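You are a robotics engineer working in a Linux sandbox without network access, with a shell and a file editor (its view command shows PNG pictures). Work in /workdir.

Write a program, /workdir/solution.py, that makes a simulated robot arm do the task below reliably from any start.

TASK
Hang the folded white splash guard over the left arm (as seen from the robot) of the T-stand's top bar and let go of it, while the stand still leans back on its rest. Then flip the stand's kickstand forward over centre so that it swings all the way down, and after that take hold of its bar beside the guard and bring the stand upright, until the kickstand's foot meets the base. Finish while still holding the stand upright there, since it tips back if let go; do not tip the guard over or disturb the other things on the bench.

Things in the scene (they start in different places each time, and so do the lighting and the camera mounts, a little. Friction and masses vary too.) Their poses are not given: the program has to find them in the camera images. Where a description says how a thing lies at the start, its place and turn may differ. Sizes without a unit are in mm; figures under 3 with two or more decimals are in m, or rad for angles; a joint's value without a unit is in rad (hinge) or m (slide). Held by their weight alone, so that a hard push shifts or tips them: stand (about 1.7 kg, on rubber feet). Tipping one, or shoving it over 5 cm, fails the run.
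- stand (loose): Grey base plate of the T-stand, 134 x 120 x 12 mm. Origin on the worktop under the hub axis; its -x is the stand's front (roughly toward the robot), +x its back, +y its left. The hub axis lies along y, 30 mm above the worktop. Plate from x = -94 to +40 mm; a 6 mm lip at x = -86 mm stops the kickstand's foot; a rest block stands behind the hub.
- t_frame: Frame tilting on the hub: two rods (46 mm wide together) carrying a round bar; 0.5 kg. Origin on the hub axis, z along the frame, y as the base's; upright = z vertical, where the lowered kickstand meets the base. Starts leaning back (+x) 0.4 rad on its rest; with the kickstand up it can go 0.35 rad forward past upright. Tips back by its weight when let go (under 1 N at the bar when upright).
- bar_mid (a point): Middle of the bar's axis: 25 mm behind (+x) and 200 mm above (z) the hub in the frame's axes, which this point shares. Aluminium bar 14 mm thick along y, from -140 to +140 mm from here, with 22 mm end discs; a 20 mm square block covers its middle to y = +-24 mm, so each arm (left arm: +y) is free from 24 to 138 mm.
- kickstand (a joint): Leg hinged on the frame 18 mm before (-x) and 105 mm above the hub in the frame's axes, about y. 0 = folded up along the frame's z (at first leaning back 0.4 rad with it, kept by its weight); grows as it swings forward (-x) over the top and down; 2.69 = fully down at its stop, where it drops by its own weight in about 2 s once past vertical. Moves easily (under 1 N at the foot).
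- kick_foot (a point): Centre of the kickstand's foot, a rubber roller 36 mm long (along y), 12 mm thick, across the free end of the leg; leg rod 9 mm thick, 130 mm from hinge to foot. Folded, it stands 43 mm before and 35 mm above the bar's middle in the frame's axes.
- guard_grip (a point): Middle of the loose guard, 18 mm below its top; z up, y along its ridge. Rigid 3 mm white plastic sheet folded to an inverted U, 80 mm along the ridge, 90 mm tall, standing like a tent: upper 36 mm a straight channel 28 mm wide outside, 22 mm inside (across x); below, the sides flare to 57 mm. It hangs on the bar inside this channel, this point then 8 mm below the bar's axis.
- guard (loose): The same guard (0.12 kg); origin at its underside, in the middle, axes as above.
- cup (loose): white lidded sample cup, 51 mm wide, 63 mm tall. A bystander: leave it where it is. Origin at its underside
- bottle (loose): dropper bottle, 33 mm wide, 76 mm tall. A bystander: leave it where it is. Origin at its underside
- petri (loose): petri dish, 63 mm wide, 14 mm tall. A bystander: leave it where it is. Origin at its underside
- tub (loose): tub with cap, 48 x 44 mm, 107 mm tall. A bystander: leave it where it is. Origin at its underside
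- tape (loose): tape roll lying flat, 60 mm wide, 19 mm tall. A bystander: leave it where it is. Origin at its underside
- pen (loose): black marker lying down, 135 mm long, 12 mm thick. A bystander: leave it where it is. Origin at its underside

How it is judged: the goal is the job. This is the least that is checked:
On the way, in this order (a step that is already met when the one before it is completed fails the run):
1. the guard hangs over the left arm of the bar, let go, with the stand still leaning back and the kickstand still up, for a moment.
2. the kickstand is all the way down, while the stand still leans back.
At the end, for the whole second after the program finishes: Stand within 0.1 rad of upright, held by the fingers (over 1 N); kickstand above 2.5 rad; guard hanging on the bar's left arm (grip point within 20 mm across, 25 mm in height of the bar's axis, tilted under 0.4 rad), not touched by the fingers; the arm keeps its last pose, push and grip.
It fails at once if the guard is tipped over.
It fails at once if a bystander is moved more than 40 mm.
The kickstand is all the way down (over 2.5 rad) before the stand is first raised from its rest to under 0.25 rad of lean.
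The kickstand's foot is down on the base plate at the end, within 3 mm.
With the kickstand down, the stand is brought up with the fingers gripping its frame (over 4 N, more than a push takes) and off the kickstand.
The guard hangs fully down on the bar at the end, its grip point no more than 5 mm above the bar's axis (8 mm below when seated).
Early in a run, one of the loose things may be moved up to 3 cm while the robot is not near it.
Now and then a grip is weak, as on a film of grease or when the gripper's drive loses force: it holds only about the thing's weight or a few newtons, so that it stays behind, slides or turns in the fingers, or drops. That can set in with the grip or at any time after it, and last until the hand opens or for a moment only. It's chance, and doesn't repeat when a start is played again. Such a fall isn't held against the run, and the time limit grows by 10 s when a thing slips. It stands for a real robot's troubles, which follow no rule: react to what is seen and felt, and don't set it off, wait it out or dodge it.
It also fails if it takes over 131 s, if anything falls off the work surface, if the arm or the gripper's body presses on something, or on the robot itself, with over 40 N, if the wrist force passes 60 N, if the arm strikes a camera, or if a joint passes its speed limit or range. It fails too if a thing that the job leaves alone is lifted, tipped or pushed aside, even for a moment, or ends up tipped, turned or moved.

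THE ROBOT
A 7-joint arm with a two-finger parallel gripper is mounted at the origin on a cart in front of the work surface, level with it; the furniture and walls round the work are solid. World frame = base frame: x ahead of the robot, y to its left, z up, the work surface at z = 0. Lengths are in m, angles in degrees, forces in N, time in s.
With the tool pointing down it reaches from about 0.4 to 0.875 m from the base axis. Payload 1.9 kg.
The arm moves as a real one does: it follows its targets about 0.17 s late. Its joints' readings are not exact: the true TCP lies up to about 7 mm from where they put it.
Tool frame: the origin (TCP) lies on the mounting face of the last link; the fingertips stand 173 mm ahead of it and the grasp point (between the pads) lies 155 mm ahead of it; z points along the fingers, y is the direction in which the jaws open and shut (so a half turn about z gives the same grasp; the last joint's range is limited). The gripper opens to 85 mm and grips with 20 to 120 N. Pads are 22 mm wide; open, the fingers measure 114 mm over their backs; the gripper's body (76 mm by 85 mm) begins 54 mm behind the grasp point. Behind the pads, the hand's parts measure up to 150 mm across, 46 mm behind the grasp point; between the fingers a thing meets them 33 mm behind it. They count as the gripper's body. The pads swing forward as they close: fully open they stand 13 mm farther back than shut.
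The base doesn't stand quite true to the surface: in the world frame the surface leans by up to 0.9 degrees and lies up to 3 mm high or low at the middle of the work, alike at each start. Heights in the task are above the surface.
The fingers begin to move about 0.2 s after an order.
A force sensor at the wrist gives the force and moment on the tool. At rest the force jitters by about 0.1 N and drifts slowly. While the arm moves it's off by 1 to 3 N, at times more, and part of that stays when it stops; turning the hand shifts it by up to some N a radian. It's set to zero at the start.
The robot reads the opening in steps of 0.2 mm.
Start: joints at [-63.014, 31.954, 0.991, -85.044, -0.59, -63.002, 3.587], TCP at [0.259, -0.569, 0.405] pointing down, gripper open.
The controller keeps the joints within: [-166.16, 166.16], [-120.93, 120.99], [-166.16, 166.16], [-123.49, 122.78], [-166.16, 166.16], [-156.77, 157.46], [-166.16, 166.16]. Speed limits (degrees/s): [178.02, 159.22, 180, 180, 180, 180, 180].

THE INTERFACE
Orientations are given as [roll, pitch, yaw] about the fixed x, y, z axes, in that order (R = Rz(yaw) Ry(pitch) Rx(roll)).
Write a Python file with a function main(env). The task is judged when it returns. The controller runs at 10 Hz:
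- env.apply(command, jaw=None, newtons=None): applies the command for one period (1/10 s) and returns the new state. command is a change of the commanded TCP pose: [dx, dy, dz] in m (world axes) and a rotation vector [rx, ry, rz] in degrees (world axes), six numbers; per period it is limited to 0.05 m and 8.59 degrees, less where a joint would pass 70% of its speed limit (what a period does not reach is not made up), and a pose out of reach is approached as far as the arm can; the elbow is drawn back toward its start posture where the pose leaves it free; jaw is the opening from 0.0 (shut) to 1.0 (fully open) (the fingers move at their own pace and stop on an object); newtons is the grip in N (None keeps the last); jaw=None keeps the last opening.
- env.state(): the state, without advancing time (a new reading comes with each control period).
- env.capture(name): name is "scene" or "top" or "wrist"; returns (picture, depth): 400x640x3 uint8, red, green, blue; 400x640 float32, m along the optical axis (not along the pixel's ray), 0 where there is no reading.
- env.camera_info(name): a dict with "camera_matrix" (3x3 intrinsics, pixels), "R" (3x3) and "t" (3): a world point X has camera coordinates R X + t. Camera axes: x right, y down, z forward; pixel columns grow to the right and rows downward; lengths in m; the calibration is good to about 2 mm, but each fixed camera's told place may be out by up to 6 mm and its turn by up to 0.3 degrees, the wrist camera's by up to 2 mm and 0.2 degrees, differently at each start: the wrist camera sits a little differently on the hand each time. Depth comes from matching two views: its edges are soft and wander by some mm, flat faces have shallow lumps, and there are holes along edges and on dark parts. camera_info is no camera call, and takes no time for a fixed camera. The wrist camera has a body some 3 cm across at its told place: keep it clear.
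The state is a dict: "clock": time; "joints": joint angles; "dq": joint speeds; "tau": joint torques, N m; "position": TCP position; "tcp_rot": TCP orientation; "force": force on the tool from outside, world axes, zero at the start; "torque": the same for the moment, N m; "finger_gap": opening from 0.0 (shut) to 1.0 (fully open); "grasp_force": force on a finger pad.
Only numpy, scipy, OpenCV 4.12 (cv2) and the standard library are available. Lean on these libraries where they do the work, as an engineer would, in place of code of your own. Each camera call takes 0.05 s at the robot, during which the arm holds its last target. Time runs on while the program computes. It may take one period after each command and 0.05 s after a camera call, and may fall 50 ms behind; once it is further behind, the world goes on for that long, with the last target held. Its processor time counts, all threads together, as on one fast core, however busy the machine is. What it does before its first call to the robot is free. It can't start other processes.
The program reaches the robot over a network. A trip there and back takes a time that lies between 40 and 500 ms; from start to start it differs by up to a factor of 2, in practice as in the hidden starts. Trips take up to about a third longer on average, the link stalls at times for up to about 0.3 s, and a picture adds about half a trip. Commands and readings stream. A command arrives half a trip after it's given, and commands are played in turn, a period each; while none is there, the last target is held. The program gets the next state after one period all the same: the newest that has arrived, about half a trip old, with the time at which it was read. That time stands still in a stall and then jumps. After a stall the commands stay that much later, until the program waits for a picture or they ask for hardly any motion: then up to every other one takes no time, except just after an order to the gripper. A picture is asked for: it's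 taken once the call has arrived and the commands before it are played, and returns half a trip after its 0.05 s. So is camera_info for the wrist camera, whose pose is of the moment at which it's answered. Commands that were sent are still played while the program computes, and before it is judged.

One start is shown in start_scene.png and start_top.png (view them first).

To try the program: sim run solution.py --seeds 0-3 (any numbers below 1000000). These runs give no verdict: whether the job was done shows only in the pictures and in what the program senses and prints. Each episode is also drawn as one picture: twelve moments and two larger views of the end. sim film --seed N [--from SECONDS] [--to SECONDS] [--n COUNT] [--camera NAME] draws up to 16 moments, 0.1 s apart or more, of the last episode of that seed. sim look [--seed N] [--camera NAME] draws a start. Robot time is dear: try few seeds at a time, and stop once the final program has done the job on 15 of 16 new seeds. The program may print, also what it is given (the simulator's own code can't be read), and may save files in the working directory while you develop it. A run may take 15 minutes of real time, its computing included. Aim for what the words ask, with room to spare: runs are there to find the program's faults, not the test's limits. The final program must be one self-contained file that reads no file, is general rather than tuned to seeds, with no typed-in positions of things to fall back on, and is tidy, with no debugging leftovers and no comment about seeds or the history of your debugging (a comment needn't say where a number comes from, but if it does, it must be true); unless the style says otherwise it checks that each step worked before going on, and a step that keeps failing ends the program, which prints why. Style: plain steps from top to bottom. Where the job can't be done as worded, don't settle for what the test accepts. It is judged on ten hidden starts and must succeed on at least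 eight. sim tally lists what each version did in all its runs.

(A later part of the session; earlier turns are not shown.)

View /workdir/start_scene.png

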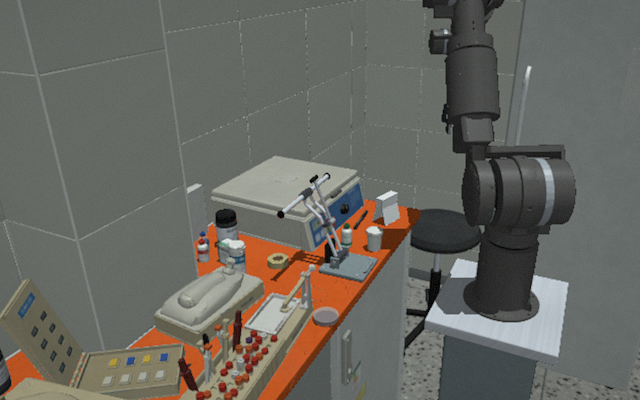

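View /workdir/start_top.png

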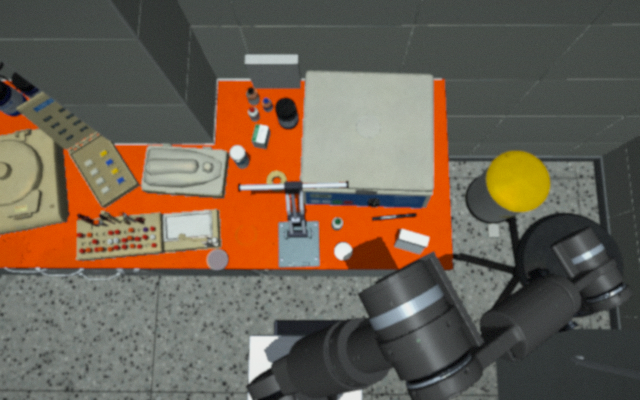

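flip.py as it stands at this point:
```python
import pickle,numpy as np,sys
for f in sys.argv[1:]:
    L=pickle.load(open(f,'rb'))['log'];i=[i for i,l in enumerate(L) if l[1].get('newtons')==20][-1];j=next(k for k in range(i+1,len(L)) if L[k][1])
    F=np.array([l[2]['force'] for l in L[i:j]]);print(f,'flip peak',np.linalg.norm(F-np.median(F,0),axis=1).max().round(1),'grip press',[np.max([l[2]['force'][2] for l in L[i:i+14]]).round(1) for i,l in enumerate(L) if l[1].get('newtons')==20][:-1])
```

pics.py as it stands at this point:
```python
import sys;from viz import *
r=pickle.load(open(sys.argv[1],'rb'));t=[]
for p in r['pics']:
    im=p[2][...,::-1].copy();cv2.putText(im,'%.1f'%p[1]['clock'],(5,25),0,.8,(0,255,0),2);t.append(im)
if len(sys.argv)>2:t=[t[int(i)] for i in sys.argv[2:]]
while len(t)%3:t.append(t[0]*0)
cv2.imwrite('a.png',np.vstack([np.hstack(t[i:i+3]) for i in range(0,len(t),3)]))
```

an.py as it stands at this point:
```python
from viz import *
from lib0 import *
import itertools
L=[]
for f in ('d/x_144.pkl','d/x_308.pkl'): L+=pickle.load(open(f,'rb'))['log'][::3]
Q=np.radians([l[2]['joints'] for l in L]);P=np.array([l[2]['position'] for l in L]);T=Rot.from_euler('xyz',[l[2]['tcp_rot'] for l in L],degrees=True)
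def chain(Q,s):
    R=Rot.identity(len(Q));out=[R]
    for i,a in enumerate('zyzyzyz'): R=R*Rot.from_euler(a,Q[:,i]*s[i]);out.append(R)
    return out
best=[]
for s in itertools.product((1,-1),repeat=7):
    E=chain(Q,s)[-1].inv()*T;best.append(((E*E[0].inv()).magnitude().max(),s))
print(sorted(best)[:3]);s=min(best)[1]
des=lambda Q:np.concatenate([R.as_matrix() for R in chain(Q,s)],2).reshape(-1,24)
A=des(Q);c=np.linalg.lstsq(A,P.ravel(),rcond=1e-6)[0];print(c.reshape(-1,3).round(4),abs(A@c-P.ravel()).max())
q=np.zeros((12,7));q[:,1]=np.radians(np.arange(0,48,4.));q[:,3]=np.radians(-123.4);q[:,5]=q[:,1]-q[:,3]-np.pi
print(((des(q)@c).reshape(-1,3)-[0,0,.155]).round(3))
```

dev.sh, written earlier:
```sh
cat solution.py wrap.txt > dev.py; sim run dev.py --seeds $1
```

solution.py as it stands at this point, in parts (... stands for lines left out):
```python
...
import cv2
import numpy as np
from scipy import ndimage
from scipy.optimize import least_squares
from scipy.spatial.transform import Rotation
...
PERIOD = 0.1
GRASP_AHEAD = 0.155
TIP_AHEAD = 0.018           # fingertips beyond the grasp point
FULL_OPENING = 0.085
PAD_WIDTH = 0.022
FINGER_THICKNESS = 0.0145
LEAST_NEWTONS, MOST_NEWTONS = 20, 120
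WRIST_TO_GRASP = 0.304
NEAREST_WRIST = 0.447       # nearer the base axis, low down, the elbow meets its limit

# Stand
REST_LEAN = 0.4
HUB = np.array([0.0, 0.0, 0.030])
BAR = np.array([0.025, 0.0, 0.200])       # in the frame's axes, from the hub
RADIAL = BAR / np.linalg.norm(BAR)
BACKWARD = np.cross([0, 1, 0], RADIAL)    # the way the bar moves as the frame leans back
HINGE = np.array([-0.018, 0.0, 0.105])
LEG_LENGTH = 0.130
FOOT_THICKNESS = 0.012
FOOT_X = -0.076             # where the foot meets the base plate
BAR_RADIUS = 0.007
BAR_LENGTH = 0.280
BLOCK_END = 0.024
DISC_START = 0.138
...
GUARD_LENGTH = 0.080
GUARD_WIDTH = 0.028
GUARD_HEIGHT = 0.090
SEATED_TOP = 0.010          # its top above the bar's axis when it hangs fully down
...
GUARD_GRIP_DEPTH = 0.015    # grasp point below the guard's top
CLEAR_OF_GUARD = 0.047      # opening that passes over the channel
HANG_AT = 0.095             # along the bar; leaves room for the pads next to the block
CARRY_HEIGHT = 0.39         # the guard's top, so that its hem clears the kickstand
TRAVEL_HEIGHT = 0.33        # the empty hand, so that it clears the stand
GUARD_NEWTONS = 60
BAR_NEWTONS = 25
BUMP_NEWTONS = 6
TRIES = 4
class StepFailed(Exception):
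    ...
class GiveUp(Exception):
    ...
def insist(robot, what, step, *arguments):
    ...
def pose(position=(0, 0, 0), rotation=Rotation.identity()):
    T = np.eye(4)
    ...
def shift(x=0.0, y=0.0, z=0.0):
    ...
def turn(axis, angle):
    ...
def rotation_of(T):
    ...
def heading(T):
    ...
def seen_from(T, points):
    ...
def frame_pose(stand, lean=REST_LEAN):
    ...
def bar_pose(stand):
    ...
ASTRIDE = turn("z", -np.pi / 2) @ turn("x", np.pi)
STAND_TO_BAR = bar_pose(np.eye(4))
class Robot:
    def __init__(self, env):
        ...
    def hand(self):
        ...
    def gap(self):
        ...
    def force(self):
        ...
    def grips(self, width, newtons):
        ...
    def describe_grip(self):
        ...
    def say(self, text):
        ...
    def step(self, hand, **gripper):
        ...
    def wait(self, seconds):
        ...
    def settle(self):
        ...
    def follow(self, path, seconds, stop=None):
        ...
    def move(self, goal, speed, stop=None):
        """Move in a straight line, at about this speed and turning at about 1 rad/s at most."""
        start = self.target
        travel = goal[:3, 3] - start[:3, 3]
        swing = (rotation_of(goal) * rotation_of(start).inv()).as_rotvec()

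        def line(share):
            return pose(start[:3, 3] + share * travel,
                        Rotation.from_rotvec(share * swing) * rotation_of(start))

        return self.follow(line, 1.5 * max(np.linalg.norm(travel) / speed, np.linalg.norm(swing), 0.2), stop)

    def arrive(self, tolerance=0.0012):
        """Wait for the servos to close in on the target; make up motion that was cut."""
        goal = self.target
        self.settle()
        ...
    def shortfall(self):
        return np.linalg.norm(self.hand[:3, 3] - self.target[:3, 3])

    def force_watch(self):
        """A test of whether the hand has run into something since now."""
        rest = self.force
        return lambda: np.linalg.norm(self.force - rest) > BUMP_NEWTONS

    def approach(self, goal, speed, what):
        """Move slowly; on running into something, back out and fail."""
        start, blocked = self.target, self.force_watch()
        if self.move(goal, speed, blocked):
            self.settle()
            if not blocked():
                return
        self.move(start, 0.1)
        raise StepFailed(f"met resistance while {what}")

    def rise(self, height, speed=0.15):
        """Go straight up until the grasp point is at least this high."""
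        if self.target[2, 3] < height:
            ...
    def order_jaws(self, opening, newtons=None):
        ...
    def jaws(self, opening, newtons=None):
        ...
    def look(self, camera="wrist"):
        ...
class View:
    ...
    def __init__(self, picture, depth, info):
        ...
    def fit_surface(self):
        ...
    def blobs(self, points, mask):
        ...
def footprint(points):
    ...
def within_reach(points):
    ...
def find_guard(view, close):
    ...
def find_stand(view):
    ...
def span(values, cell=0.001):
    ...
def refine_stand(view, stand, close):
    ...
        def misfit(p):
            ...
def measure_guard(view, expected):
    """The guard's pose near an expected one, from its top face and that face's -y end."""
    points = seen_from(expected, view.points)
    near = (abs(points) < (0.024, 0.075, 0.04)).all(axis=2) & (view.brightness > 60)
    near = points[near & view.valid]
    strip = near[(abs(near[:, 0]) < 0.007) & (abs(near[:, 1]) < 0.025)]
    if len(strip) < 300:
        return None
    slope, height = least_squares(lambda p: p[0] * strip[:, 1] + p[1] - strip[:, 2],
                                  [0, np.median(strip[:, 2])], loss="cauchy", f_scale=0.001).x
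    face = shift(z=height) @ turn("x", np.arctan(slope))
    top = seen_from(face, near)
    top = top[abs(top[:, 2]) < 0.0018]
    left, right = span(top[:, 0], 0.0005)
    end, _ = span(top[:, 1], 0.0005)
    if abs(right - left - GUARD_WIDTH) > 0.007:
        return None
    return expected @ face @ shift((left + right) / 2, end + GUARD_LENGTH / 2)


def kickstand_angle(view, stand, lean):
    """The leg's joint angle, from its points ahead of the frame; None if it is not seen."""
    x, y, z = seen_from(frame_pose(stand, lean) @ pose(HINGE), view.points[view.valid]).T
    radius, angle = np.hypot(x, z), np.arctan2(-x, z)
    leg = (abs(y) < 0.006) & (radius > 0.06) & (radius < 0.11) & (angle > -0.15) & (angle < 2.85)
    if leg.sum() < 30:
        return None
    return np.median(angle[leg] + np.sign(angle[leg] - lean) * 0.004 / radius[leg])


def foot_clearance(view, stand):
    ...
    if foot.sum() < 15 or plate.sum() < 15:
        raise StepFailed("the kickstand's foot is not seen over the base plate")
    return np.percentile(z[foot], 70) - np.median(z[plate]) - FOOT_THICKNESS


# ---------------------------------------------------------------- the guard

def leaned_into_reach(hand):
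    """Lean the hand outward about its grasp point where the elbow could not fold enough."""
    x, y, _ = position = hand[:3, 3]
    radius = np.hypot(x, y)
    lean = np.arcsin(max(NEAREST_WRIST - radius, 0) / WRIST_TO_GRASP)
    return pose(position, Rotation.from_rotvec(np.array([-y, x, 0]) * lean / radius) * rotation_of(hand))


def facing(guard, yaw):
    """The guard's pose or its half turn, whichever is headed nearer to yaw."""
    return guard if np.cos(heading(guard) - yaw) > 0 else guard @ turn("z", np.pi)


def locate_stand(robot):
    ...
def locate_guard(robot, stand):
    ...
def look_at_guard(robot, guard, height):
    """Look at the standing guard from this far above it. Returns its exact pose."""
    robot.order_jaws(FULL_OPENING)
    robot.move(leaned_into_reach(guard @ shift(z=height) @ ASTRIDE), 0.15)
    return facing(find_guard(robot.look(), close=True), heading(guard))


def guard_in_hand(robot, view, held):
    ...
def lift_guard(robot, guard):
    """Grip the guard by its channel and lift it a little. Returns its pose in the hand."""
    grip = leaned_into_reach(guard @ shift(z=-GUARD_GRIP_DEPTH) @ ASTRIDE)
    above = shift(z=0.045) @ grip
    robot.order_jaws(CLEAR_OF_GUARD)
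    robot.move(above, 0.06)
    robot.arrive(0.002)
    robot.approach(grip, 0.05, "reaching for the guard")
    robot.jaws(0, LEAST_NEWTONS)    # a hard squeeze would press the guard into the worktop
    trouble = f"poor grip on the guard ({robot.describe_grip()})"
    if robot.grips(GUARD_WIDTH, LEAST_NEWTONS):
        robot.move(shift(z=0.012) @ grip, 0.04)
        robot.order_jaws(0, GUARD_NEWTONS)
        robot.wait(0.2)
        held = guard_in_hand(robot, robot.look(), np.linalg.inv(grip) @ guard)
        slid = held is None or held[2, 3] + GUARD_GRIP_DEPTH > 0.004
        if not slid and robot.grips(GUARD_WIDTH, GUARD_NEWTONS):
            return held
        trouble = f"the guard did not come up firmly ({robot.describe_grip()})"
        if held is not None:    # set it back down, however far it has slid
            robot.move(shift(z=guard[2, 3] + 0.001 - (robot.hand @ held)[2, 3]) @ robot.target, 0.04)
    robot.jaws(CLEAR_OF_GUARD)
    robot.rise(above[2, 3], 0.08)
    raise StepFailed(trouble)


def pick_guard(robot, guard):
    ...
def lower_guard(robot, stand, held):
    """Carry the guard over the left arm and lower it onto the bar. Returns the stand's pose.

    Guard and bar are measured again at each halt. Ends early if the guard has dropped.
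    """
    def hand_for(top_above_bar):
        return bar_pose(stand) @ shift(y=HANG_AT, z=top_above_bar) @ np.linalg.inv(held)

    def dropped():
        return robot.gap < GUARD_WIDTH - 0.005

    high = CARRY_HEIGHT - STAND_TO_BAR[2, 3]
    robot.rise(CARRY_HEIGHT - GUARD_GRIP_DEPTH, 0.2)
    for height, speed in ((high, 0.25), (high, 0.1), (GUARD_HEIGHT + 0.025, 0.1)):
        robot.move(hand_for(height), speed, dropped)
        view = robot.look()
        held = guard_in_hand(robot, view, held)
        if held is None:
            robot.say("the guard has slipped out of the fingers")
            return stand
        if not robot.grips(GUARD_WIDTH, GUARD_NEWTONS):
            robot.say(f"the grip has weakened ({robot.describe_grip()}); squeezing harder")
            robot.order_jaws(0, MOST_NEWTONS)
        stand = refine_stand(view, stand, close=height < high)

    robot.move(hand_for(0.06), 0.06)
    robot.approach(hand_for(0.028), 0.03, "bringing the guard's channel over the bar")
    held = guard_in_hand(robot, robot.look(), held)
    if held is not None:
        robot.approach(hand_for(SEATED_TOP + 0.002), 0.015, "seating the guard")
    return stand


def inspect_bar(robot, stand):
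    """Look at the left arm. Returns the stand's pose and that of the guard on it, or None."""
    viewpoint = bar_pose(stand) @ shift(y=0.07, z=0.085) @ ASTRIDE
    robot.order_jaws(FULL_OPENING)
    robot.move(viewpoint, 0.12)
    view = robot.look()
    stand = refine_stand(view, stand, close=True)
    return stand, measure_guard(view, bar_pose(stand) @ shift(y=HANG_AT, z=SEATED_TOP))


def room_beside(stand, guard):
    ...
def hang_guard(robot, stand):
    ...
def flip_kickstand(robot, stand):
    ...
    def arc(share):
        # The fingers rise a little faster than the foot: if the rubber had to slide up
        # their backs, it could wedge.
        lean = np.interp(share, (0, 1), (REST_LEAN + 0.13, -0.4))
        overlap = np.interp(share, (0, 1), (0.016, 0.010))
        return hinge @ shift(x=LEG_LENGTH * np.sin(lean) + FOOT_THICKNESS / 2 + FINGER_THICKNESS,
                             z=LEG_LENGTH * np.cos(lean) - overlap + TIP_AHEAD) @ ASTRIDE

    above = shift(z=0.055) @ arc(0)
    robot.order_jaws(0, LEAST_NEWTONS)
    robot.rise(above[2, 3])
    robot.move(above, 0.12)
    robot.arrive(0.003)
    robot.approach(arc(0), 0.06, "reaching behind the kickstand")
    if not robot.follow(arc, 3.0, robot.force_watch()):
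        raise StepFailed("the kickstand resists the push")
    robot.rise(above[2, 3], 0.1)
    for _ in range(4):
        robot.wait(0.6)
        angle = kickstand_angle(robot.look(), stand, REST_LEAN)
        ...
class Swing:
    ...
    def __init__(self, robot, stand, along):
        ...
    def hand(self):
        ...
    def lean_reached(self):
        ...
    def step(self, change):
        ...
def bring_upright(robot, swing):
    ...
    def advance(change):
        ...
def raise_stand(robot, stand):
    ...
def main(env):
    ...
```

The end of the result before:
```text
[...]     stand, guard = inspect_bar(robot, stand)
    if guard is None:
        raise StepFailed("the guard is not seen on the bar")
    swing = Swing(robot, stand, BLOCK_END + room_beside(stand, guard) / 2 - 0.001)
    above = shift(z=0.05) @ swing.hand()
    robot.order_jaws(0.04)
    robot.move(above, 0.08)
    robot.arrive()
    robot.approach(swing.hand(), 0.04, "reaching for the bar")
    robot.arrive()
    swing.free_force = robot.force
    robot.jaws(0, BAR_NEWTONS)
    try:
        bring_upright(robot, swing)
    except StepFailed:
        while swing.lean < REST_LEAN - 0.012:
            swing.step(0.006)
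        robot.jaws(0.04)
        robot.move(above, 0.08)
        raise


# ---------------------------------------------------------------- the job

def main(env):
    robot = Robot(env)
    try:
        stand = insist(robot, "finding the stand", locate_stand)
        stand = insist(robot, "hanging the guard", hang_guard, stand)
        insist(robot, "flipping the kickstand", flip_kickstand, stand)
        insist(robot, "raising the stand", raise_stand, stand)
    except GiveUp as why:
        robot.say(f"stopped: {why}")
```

```bash
cd /workdir; python3 - <<'E'
s=open('solution.py').read()
def rep(a,b):
    global s
    assert a in s,a
    s=s.replace(a,b)
rep('''    def approach(self, goal, speed, what):
        """Move slowly; on running into something, back out and fail."""
        start, blocked = self.target, self.force_watch()
        if self.move(goal, speed, blocked):
            self.settle()
            if not blocked():
                return
''','''    def approach(self, goal, speed, what, stop=lambda: False):
        """Move slowly, or until stop(); on running into something, back out and fail."""
        start, blocked = self.target, self.force_watch()
        self.move(goal, speed, lambda: blocked() or stop())
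        if not blocked():
            self.settle()
            if not blocked():
                return
''')
a=s.index("    robot.move(hand_for(0.06), 0.06)");b=s.index("def inspect_bar")
s=s[:a]+'''    for height, speed in ((0.06, 0.06), (0.028, 0.03), (SEATED_TOP + 0.002, 0.015)):
        robot.approach(hand_for(height), speed, "bringing the guard down over the bar", dropped)
        held = guard_in_hand(robot, robot.look(), held)
        if held is None:
            robot.say("the guard has slipped out of the fingers over the bar")
            break
    return stand


'''+s[b:]
rep('''def kickstand_angle(view, stand, lean):
    """The leg's joint angle, from its points ahead of the frame; None if it is not seen."""
    x, y, z = seen_from(frame_pose(stand, lean) @''','''def kickstand_angle(view, stand):
    """The joint angle of the lowered leg, seen from above; None if it is not seen."""
    x, y, z = seen_from(frame_pose(stand) @''')
rep("np.median(angle[leg] + np.sign(angle[leg] - lean) * 0.004 / radius[leg])","np.median(angle[leg] + 0.004 / radius[leg])     # the rod's axis lies under its surface")
rep("kickstand_angle(robot.look(), stand, REST_LEAN)","kickstand_angle(robot.look(), stand)")
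rep("view.brightness > 60","view.brightness > 50")
rep('''        return self.follow(line, 1.5 * max(np.linalg.norm(travel) / speed, np.linalg.norm(swing), 0.2), stop)''','''        seconds = max(np.linalg.norm(travel) / speed, np.linalg.norm(swing), 0.2)
        return self.follow(line, 1.5 * seconds, stop)''')
rep('"""Move in a straight line, at about this speed and turning at about 1 rad/s at most."""','"""Move in a straight line, peaking at about this speed and at 1 rad/s at most."""')
open('solution.py','w').write(s)
w=open('wrap.txt').read()
w+='''
if 'branches' in FAULT_MODE:
    NEAREST_WRIST=0.48
    _low=lower_guard; _n=[0]
    def lower_guard(r,s,h):
        global HANG_AT
        HANG_AT=0.095 if _n[0] else 0.088; _n[0]+=1
        s=_low(r,s,h); HANG_AT=0.095; return s
'''
open('wrap.txt','w').write(w)
E
sh dev.sh 9 branches | tee o.txt; python3 flip.py $(grep -o 'd/r_.*pkl' o.txt)
```

```text
seed 9: ran (32.88 s)
  peaks (forces smoothed over 0.04 s; joint_speed as a share of its limit): {'wrist_N': 32.35, 'joint_speed': 0.21}
  printed:
     19.0 s  picking up the guard: the guard did not come up firmly (65 N at 27 mm)
     27.6 s  picking up the guard: poor grip on the guard (19 N at 32 mm)
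     29.5 s  picking up the guard: the guard is not seen standing on the worktop
     31.3 s  picking up the guard: the guard is not seen standing on the worktop
     31.3 s  stopped: picking up the guard failed 4 times
    saved d/r_75603429.pkl
seed 9 drawn, picture: /workdir/pics/film_26_9.png
1 run
d/r_75603429.pkl flip peak 10.3 grip press [np.float64(13.0)]
```

```bash
cd /workdir; python3 pics.py d/r_75603429.pkl 2 3 4 5 6 7; python3 - <<'E'
import pickle,numpy as np
for c,k,st in pickle.load(open(f'd/r_75603429.pkl','rb'))['log']:
    if 12<st['clock']<19.5 or 24.5<st['clock']<27: print(round(st['clock'],1),k,st['force'].round(1),(c[:3]*1e3).round(1),(st['position']*1e3).round(1),st['tcp_rot'].round(1),round(st['finger_gap']*85,1),round(st['grasp_force']))
E
```

View /workdir/a.png

```text
12.0 {} [ 0.1 -0.8  0. ] [ 0.  0. -5.] [ 403.3 -208.4  272.8] [171.2   6.3 -84.3] 47.0 0
12.1 {} [-0.6  0.1 -0.7] [ 0.  0. -5.] [ 402.8 -208.2  269.3] [171.1   6.3 -84.3] 47.0 0
12.2 {} [-0.5 -0.9 -0.6] [ 0.   0.  -4.8] [ 402.7 -208.1  266. ] [171.1   6.3 -84.3] 47.0 0
12.3 {} [-0.2 -0.3 -0.3] [ 0.   0.  -4.3] [ 402.7 -208.1  261.3] [171.1   6.3 -84.3] 47.0 0
12.4 {} [-1.  -0.  -0.1] [ 0.   0.  -3.6] [ 402.7 -208.1  256.6] [171.1   6.3 -84.3] 47.0 0
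12.5 {} [-0.2 -0.3 -0.5] [ 0.   0.  -2.7] [ 402.7 -208.1  252.5] [171.1   6.3 -84.3] 47.0 0
12.6 {} [-0.1  0.2 -1. ] [ 0.   0.  -1.7] [ 402.6 -208.1  247.2] [171.    6.3 -84.3] 47.0 0
12.7 {} [ 0.3 -0.5 -0.8] [ 0.   0.  -0.6] [ 402.6 -208.1  242.3] [171.    6.3 -84.3] 47.0 0
12.8 {} [-0.4 -0.7 -0.8] [0. 0. 0.] [ 402.6 -208.   238.3] [171.    6.3 -84.3] 47.0 0
12.9 {} [-0.3 -0.8  0.2] [0. 0. 0.] [ 402.5 -208.   235. ] [171.    6.3 -84.3] 47.0 0
13.0 {} [ 0.  -0.5 -0.5] [0. 0. 0.] [ 402.5 -208.   232.7] [171.    6.3 -84.3] 47.0 0
13.1 {} [-0.3 -0.7 -0.2] [0. 0. 0.] [ 402.6 -208.   231.3] [171.    6.3 -84.3] 47.0 0
13.5 {} [-0.4 -0.6 -0.5] [0. 0. 0.] [ 402.7 -207.9  230.6] [171.1   6.3 -84.3] 47.0 0
13.6 {'jaw': 0.0, 'newtons': 20} [-0.4 -0.7 -0.7] [0. 0. 0.] [ 402.7 -207.8  230.6] [171.1   6.3 -84.3] 47.0 0
13.7 {} [-0.4 -0.7 -0.8] [0. 0. 0.] [ 402.7 -207.8  230.5] [171.1   6.3 -84.3] 47.0 0
13.8 {} [-0.4 -0.7 -0.8] [0. 0. 0.] [ 402.6 -207.8  230.5] [171.1   6.3 -84.3] 47.0 0
13.9 {} [-0.3 -0.9 -0.7] [0. 0. 0.] [ 402.6 -207.8  230.5] [171.1   6.3 -84.3] 47.0 0
14.0 {} [-0.2 -0.7 -0.7] [0. 0. 0.] [ 402.6 -207.8  230.4] [171.1   6.3 -84.3] 47.0 0
14.4 {} [ 0.8 -0.4 11. ] [0. 0. 0.] [ 402.7 -207.7  230.4] [171.1   6.4 -84.3] 31.3 20
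14.5 {} [ 0.8 -0.4 10.9] [0. 0. 0.] [ 402.7 -207.7  230.4] [171.1   6.4 -84.3] 31.3 20
14.6 {} [ 0.8 -0.4 11.2] [0. 0. 0.] [ 402.7 -207.7  230.4] [171.1   6.4 -84.3] 31.3 20
14.7 {} [ 0.8 -0.5 11.2] [0.  0.  1.1] [ 402.7 -207.7  230.4] [171.1   6.4 -84.2] 31.3 20
14.8 {} [ 0.7 -0.6 11.2] [0. 0. 3.] [ 402.7 -207.7  230.4] [171.1   6.4 -84.2] 31.3 20
14.9 {} [ 0.8 -0.5 11.1] [0.  0.  3.7] [ 402.7 -207.7  230.4] [171.1   6.4 -84.2] 31.3 20
15.0 {} [ 0.  -2.6 13. ] [0. 0. 3.] [ 402.7 -207.7  230.4] [171.1   6.4 -84.3] 31.3 19
15.1 {} [ 1.3 -0.   0.2] [0.  0.  1.1] [ 402.6 -207.6  230.3] [171.1   6.4 -84.3] 27.6 25
15.2 {'jaw': 0.0, 'newtons': 60} [-0.4 -0.5 -1.8] [0. 0. 0.] [ 401.9 -208.1  230.5] [171.    6.4 -84.4] 27.7 13
15.3 {} [-0.7 -0.4 -2.7] [0. 0. 0.] [ 400.3 -208.4  232.4] [170.7   6.6 -84.5] 27.7 12
15.4 {} [-0.2 -0.1 -2.1] [0. 0. 0.] [ 399.4 -208.5  236.2] [170.7   6.6 -84.6] 27.7 11
15.5 {} [-0.9 -0.5 -2.7] [0. 0. 0.] [ 399.9 -208.2  239.6] [170.8   6.5 -84.5] 26.9 63
15.6 {} [-0.2 -0.3 -0.9] [0. 0. 0.] [ 401.3 -208.2  241.6] [171.    6.4 -84.4] 26.9 65
15.7 {} [ 0.1 -0.2 -1.6] [0. 0. 0.] [ 401.9 -208.1  242.1] [171.1   6.4 -84.4] 26.9 65
15.8 {} [-0.  -0.3 -1.6] [0. 0. 0.] [ 402.2 -208.   242.3] [171.1   6.4 -84.4] 26.9 65
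16.8 {} [-0.4 -0.3 -1.7] [0. 0. 0.] [ 402.7 -208.2  242.6] [171.1   6.3 -84.4] 26.9 65
16.9 {} [-0.3 -0.4 -1.7] [ 0.   0.  -0.8] [ 402.7 -208.2  242.6] [171.1   6.3 -84.4] 26.9 65
16.9 {} [-0.4 -0.3 -1.7] [ 0.   0.  -1.9] [ 402.7 -208.2  242.6] [171.1   6.3 -84.4] 26.9 65
17.1 {} [-0.3 -0.4 -1.7] [ 0.   0.  -1.9] [ 402.7 -208.2  242.6] [171.1   6.3 -84.4] 26.9 65
17.2 {} [-0.3 -0.5 -1.7] [ 0.   0.  -0.8] [ 402.7 -208.2  242.6] [171.1   6.3 -84.4] 26.9 65
17.3 {'jaw': 0.5529411764705882, 'newtons': None} [-0.3 -0.4 -1.7] [0. 0. 0.] [ 402.7 -208.2  242.6] [171.1   6.3 -84.4] 26.9 65
17.3 {} [-0.4 -0.4 -1.7] [0. 0. 0.] [ 402.7 -208.2  242.6] [171.1   6.3 -84.4] 26.9 65
17.4 {} [-0.2 -0.5 -0.8] [0. 0. 0.] [ 403.1 -208.5  241.9] [171.2   6.2 -84.3] 26.9 65
17.6 {} [-0.1 -0.8 -0.4] [0. 0. 0.] [ 403.4 -208.7  239.8] [171.2   6.2 -84.3] 26.9 65
17.6 {} [ 2.4  0.1 36.1] [0. 0. 0.] [ 403.3 -209.   239.3] [171.2   6.2 -84.3] 26.9 70
18.1 {} [-0.9 -0.8  1.3] [0. 0. 0.] [ 403.4 -208.8  237.8] [171.2   6.2 -84.4] 47.0 1
18.2 {} [-1.  -0.6  0.6] [0. 0. 0.] [ 403.4 -208.8  237.7] [171.2   6.2 -84.4] 47.0 0
18.3 {} [-1.  -0.8  1.3] [0. 0. 0.] [ 403.4 -208.8  237.7] [171.2   6.2 -84.4] 47.0 0
18.4 {} [-0.9 -0.4  0.9] [0.  0.  1.5] [ 403.5 -208.8  237.6] [171.2   6.2 -84.4] 47.0 0
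18.4 {} [-1.1 -0.4  1.1] [0.  0.  4.2] [ 403.5 -208.8  237.6] [171.2   6.2 -84.3] 47.0 0
18.6 {} [-1.1 -0.3  1. ] [0.  0.  6.2] [ 403.5 -208.8  237.6] [171.2   6.2 -84.3] 47.0 0
18.7 {} [-1.  -0.3  0.8] [0.  0.  7.4] [ 403.5 -208.8  237.5] [171.2   6.2 -84.4] 47.0 0
18.8 {} [-0.9 -0.7  0.4] [0.  0.  7.4] [ 403.6 -208.7  237.5] [171.2   6.2 -84.3] 47.0 0
18.9 {} [-0.5  0.5 -0.4] [0.  0.  6.2] [ 403.4 -208.   238. ] [171.1   6.3 -84.3] 47.0 0
19.0 {} [-0.1  0.1 -0.5] [0.  0.  4.2] [ 402.3 -207.   241.5] [170.8   6.5 -84.3] 47.0 0
19.0 {} [ 0.2 -0.7 -0.3] [0.  0.  1.5] [ 400.9 -206.7  247.2] [170.8   6.6 -84.3] 47.0 0
19.2 {'jaw': 1.0, 'newtons': None} [-2.1 -1.3 -0.3] [0. 0. 0.] [ 399.5 -206.2  257.1] [170.8   6.6 -84.5] 47.0 0
19.3 {} [-0.3 -0.9 -0.5] [ 0.  -0.   2.1] [ 400.8 -206.6  264.3] [171.    6.6 -84.6] 47.0 0
19.4 {} [-0.1 -0.4  0.5] [ 0.  -0.   5.2] [ 401.7 -207.   270.1] [171.1   6.5 -84.5] 47.0 0
19.5 {} [ 0.1 -0.2  0.1] [ 0.  -0.   5.2] [ 402.2 -207.6  273.8] [171.1   6.4 -84.4] 47.0 0
24.6 {'jaw': 0.0, 'newtons': 20} [-0.  -0.6 -0.6] [0. 0. 0.] [ 393.9 -214.5  230.2] [169.8   7.4 -84.6] 47.0 0
24.7 {} [-0.1 -0.5 -0.5] [0. 0. 0.] [ 393.9 -214.5  230.2] [169.8   7.4 -84.6] 47.0 0
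24.8 {} [-0.1 -0.5 -0.4] [0. 0. 0.] [ 393.9 -214.5  230.2] [169.8   7.4 -84.6] 47.0 0
24.9 {} [-0.1 -0.5 -0.5] [0. 0. 0.] [ 393.9 -214.5  230.2] [169.8   7.4 -84.6] 47.0 0
25.0 {} [-0.2 -0.5 -0.5] [0. 0. 0.] [ 393.9 -214.5  230.2] [169.8   7.4 -84.6] 47.0 0
25.4 {} [-0.1 -1.5  9.8] [0. 0. 0.] [ 393.9 -214.5  230.1] [169.8   7.4 -84.6] 32.2 19
25.5 {} [ 0.  -1.5  9.8] [0. 0. 0.] [ 393.9 -214.5  230.1] [169.8   7.4 -84.6] 32.2 19
25.6 {} [-0.1 -1.3  9.8] [0. 0. 0.] [ 393.9 -214.5  230.1] [169.8   7.4 -84.6] 32.2 19
25.7 {'jaw': 0.5529411764705882, 'newtons': None} [-0.  -1.5  9.8] [0. 0. 0.] [ 393.9 -214.5  230.1] [169.8   7.4 -84.6] 32.2 19
25.8 {} [-0.1 -1.4  9.8] [0. 0. 0.] [ 393.9 -214.5  230.1] [169.8   7.4 -84.6] 32.2 19
25.9 {} [-0.  -1.4  9.8] [0. 0. 0.] [ 393.9 -214.5  230.1] [169.8   7.4 -84.6] 32.2 19
26.0 {} [-0.  -1.4  9.8] [0. 0. 0.] [ 393.9 -214.5  230.1] [169.8   7.4 -84.6] 32.2 19
26.1 {} [-0.  -1.4  9.8] [0. 0. 0.] [ 393.9 -214.5  230.1] [169.8   7.4 -84.6] 32.2 19
26.5 {} [-0.5 -0.4 -0.3] [0. 0. 0.] [ 393.9 -214.5  229.8] [169.7   7.5 -84.6] 47.0 0
26.6 {} [-0.5 -0.2 -0.4] [0. 0. 0.] [ 393.9 -214.5  229.8] [169.7   7.5 -84.6] 47.0 0
26.8 {} [-0.6 -0.2 -0.3] [0. 0. 0.] [ 393.8 -214.5  229.8] [169.7   7.5 -84.6] 47.0 0
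26.8 {} [-0.5 -0.3 -0.4] [0.  0.  1.4] [ 393.8 -214.5  229.8] [169.7   7.5 -84.6] 47.0 0
26.9 {} [-0.5 -0.3 -0.3] [0.  0.  3.9] [ 393.8 -214.5  229.8] [169.7   7.5 -84.6] 47.0 0
```

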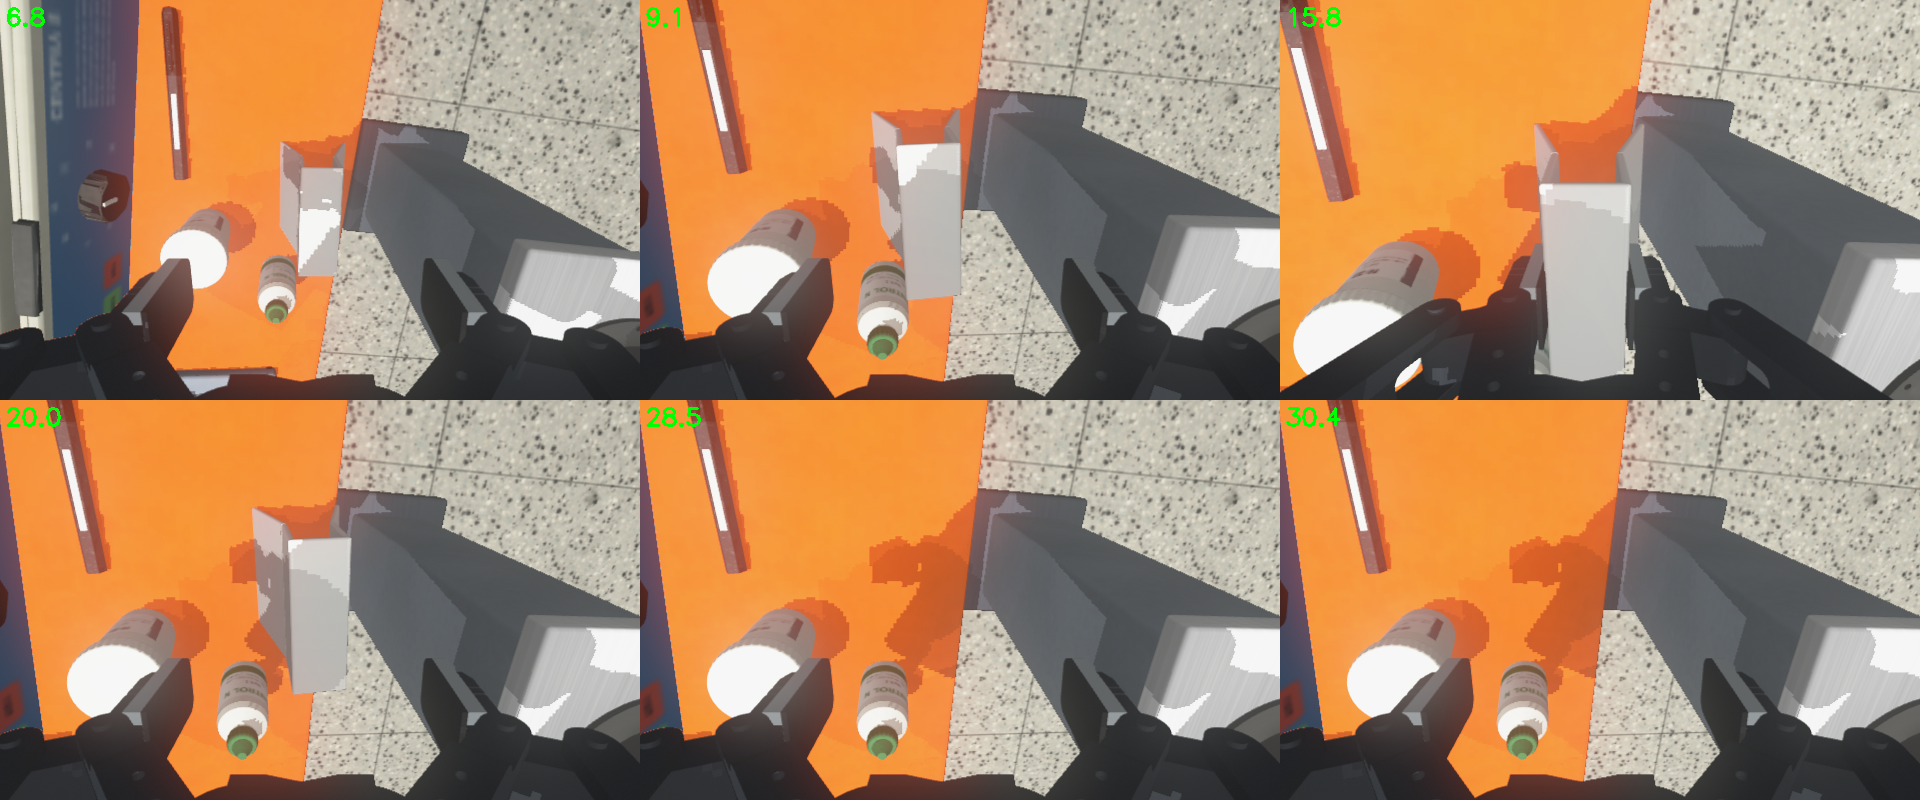

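```bash
cd /workdir; cat >> an.py <<'E'
from scipy.optimize import least_squares
def wrist(q):
    Rs=chain(q[None],s);cc=c.reshape(-1,3)
    return sum(R.apply(v)[0] for R,v in zip(Rs[:6],cc[:6]))+Rs[5].apply([0,-.027,0])[0]
for j3 in (30,15,0,-10,-20,-30,-45):
    f=lambda x:wrist(np.radians([0,x[0],j3,-123.3,0,0,0]))
    x=least_squares(lambda x:f(x)[2]-(.077+.304),[30.]).x;w=f(x);print(j3,x.round(1),np.hypot(*w[:2]).round(4),np.degrees(np.arctan2(w[1],w[0])).round())
E
python3 an.py | tail -7
cat >> wrap.txt <<'E'
if 'nolean' in FAULT_MODE:
    NEAREST_WRIST=0.3
    def lower_guard(r,s,h): raise GiveUp('picked; %s'%(h[:3,3]*1e3).round(1))
E
sh dev.sh 9 nolean | tee o.txt; python3 - <<E
import pickle,numpy as np
for c,k,st in pickle.load(open('$(grep -o 'd/r_.*pkl' o.txt)','rb'))['log'][::3]:
    if 6.5<st['clock']: print(round(st['clock'],1),k,st['force'].round(1),(st['position']*1e3).round(1),st['tcp_rot'].round(1),st['joints'].round(1),round(st['finger_gap']*85,1),round(st['grasp_force']))
E
```

```text
30 [30.] 0.4717 18.0
15 [29.8] 0.4538 7.0
0 [31.1] 0.4356 -4.0
-10 [33.] 0.424 -12.0
-20 [35.9] 0.4132 -20.0
-30 [40.] 0.4037 -27.0
-45 [49.4] 0.3927 -36.0
seed 9: ran (18.35 s)
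  peaks (forces smoothed over 0.04 s; joint_speed as a share of its limit): {'wrist_N': 9.4, 'joint_speed': 0.21}
  printed:
     16.8 s  stopped: picked; [  0.9   0.7 -14.3]
    saved d/r_86762270.pkl
seed 9 drawn, picture: /workdir/pics/film_27_9.png
1 run
6.7 {} [-0.4  0.9 -0.4] [ 398.1 -220.2  374.5] [ 1.798e+02  1.000e-01 -8.160e+01] [ -23.    18.5   -2.1 -113.     0.9  -48.8   56. ] 85.1 0
7.8 {'jaw': 1.0, 'newtons': None} [-0.1 -0.4 -0.5] [ 397.4 -220.   366.5] [ 1.798e+02  1.000e-01 -8.160e+01] [ -22.2   19.3   -3.1 -113.4    1.4  -47.6   55.5] 85.1 0
8.1 {} [-0.  -0.5 -0.5] [ 397.2 -220.2  366.5] [ 1.798e+02  1.000e-01 -8.160e+01] [ -22.2   19.3   -3.2 -113.4    1.4  -47.6   55.4] 85.1 0
8.4 {} [ 0.2 -1.   0.3] [ 399.1 -219.8  364.1] [-1.797e+02 -1.000e-01 -8.170e+01] [ -21.7   19.6   -3.6 -113.4    1.7  -46.7   55.3] 85.1 0
8.7 {} [ 0.4  0.3 -0.6] [ 390.4 -209.9  335.3] [-179.9    0.2  -82.2] [ -20.7   21.3   -4.1 -116.7    2.5  -42.1   55.8] 85.1 0
9.0 {} [-0.9  0.3 -1.8] [ 381.1 -198.6  302. ] [-180.     0.4  -83. ] [ -19.2   23.9   -5.  -119.9    4.   -36.5   56. ] 85.1 0
10.1 {'jaw': 0.5529411764705882, 'newtons': None} [-0.4 -0.5  0.1] [ 377.5 -195.3  292.9] [180.    0.4 -83.3] [ -18.3   24.7   -5.9 -120.8    5.   -35.    55.5] 85.1 0
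10.4 {} [ 0.  -0.4 -0.2] [ 377.6 -195.1  292.9] [180.    0.4 -83.2] [ -18.3   24.7   -5.9 -120.8    5.   -35.    55.5] 85.1 0
10.7 {} [-0.  -0.9 -0.5] [ 378.2 -195.6  289.3] [-179.9    0.4  -83.4] [ -18.1   25.2   -6.2 -120.8    5.4  -34.3   55.2] 59.9 0
11.3 {} [-0.4 -0.5 -0.2] [ 377.1 -195.2  278.1] [180.    0.5 -83.6] [ -17.8   26.6   -6.7 -121.2    6.2  -32.8   54.6] 47.0 0
11.6 {} [-0.4 -0.5 -0.3] [ 377.  -195.2  278.1] [180.    0.5 -83.6] [ -17.8   26.6   -6.7 -121.2    6.2  -32.8   54.6] 47.0 0
11.9 {} [-0.4 -0.9 -0.1] [ 377.2 -195.3  277.5] [-179.9    0.4  -83.6] [ -17.7   26.7   -6.8 -121.2    6.4  -32.6   54.4] 47.0 0
12.2 {} [-0.6 -0.9 -0.6] [ 377.3 -195.3  268.7] [-180.     0.4  -83.6] [ -17.6   27.7   -7.  -121.4    7.   -31.4   53.9] 47.0 0
12.5 {} [-0.3 -0.3 -0.4] [ 377.2 -195.2  255. ] [180.    0.4 -83.6] [ -17.5   29.4   -7.2 -121.7    8.   -29.5   52.9] 47.0 0
12.8 {} [-0.4 -0.7 -0.7] [ 377.2 -195.2  240.7] [180.    0.5 -83.6] [ -17.4   31.2   -7.4 -122.     9.1  -27.5   51.8] 47.0 0
13.1 {} [-0.3 -0.7 -0.1] [ 377.2 -195.2  233.7] [180.    0.5 -83.6] [ -17.4   32.1   -7.4 -122.2    9.7  -26.5   51.3] 47.0 0
13.7 {} [-0.4 -0.7 -0.5] [ 377.2 -195.3  233.4] [-180.     0.4  -83.6] [ -17.4   32.2   -7.4 -122.2    9.7  -26.4   51.2] 47.0 0
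14.0 {} [-0.3 -0.8 -0.5] [ 377.2 -195.3  233.4] [-180.     0.4  -83.6] [ -17.4   32.2   -7.4 -122.2    9.7  -26.4   51.2] 47.0 0
14.6 {} [-0.7 -0.4  8.9] [ 377.2 -195.3  233.1] [180.    0.4 -83.6] [ -17.4   32.2   -7.4 -122.2    9.7  -26.4   51.2] 27.6 23
14.9 {} [-0.6 -0.4  8.8] [ 377.2 -195.3  233.1] [180.    0.4 -83.6] [ -17.4   32.2   -7.4 -122.2    9.7  -26.4   51.2] 27.6 23
15.2 {'jaw': 0.0, 'newtons': 60} [ 0.6 -1.2 -0.8] [ 377.  -195.2  233.2] [179.9   0.4 -83.6] [ -17.3   32.2   -7.5 -122.2    9.7  -26.4   51.2] 27.6 22
15.5 {} [-0.4 -0.5 -1.4] [ 374.5 -193.7  242. ] [179.8   0.7 -83.9] [ -17.    31.1   -7.8 -122.2    9.7  -27.9   51.5] 27.0 65
15.8 {} [-0.1 -0.3 -1.4] [ 376.4 -194.7  244.7] [179.9   0.5 -83.7] [ -17.    30.8   -7.9 -121.9    9.5  -28.2   51.6] 27.0 65
```

```bash
cd /workdir; python3 - <<'E'
s=open('solution.py').read()
def rep(a,b):
    global s
    assert a in s,a
    s=s.replace(a,b)
a=s.index("def leaned_into_reach");b=s.index("def facing(");s=s[:a]+s[b:]
a=s.index("WRIST_TO_GRASP =");b=s.index("\n# Stand");s=s[:a]+s[b:]
rep("leaned_into_reach(guard @ shift(z=height) @ ASTRIDE)","guard @ shift(z=height) @ ASTRIDE")
rep("leaned_into_reach(guard @ shift(z=-GUARD_GRIP_DEPTH) @ ASTRIDE)","guard @ shift(z=-GUARD_GRIP_DEPTH) @ ASTRIDE")
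rep('''            robot.move(shift(z=guard[2, 3] + 0.001 - (robot.hand @ held)[2, 3]) @ robot.target, 0.04)
''','''            lifted = (robot.hand @ held)[2, 3] - guard[2, 3]
            robot.move(shift(z=0.002 - lifted) @ robot.target, 0.02)
            robot.settle()
''')
open('solution.py','w').write(s)
E
cat >> wrap.txt <<'E'
if 'reach' in FAULT_MODE:
    def _main(env):
        r=Robot(env); b=np.radians(-52)
        for rad,hd in ((.40,b+.5+1.55),(.39,b+.5-1.55)):
            g=shift(rad*np.cos(b),rad*np.sin(b),.09)@turn('z',hd)
            for z,v in ((.24,.25),(.12,.15),(.045,.15),(.03,.06),(-.015,.05),(.285,.2)):
                r.move(g@shift(z=z)@ASTRIDE,v); r.settle()
                print(rad,z,round(r.shortfall()*1e3,1),np.degrees((rotation_of(r.hand)*rotation_of(r.target).inv()).magnitude()).round(1),r.state['joints'].round(),r.force.round(1))
E
sh dev.sh 1 reach; sh dev.sh 9 branches
```

```text
seed 1: ran (29.67 s)
  peaks (forces smoothed over 0.04 s; joint_speed as a share of its limit): {'wrist_N': 0.81, 'joint_speed': 0.32}
  printed:
    0.4 0.24 1.3 0.1 [ -49.    4.    1. -112.   -0.  -64.  -22.] [0.9 1.  0. ]
    0.4 0.12 1.0 0.1 [ -43.   15.   -5. -121.    2.  -45.  -24.] [0.4 1.  0.1]
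    0.4 0.045 1.2 0.1 [ -38.   25.  -12. -123.    9.  -33.  -32.] [-0.   0.8  0.2]
    0.4 0.03 0.7 0.1 [ -37.   27.  -14. -123.   12.  -31.  -35.] [0.9 1.1 0. ]
    0.4 -0.015 1.0 0.1 [ -36.   34.  -16. -123.   21.  -26.  -43.] [0.4 1.  0. ]
    0.4 0.285 2.5 0.3 [ -28.    7.  -21. -102.    3.  -71.  -25.] [0.3 0.9 0.3]
    0.39 0.24 0.3 0.3 [ -29.    8.  -20. -109.    3.  -64.  152.] [-1.9  1.6  0.2]
    0.39 0.12 1.4 0.1 [ -32.   17.  -18. -119.    7.  -45.  148.] [-2.1  1.1  0.1]
    0.39 0.045 1.1 0.1 [ -33.   26.  -19. -123.   14.  -34.  141.] [-1.8  1.4  0.3]
    0.39 0.03 0.8 0.1 [ -32.   28.  -19. -123.   17.  -32.  138.] [-1.8  1.5  0.4]
    0.39 -0.015 1.1 0.1 [ -32.   35.  -20. -123.   26.  -26.  129.] [-1.3  1.3 -0.1]
    0.39 0.285 2.3 0.1 [ -21.    8.  -29. -102.    4.  -71.  152.] [-1.2  1.3  0.1]
    saved d/r_86380925.pkl
seed 1 drawn, picture: /workdir/pics/film_28_1.png
1 run
seed 9: ran (108.61 s)
  peaks (forces smoothed over 0.04 s; joint_speed as a share of its limit): {'wrist_N': 19.91, 'joint_speed': 0.21}
  printed:
     42.5 s  guard's top 10.5 mm above the bar's axis, -0.8 mm across, 24.5 mm from the block
     72.7 s  guard's top 10.6 mm above the bar's axis, -0.4 mm across, 32.1 mm from the block
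     82.8 s  kickstand down at 2.71 rad
    107.0 s  upright: lean -0.007 rad, foot -0.4 mm above the plate, grip 26 N at 13 mm
    saved d/r_34065380.pkl
seed 9 drawn, picture: /workdir/pics/film_29_9.png
1 run
```

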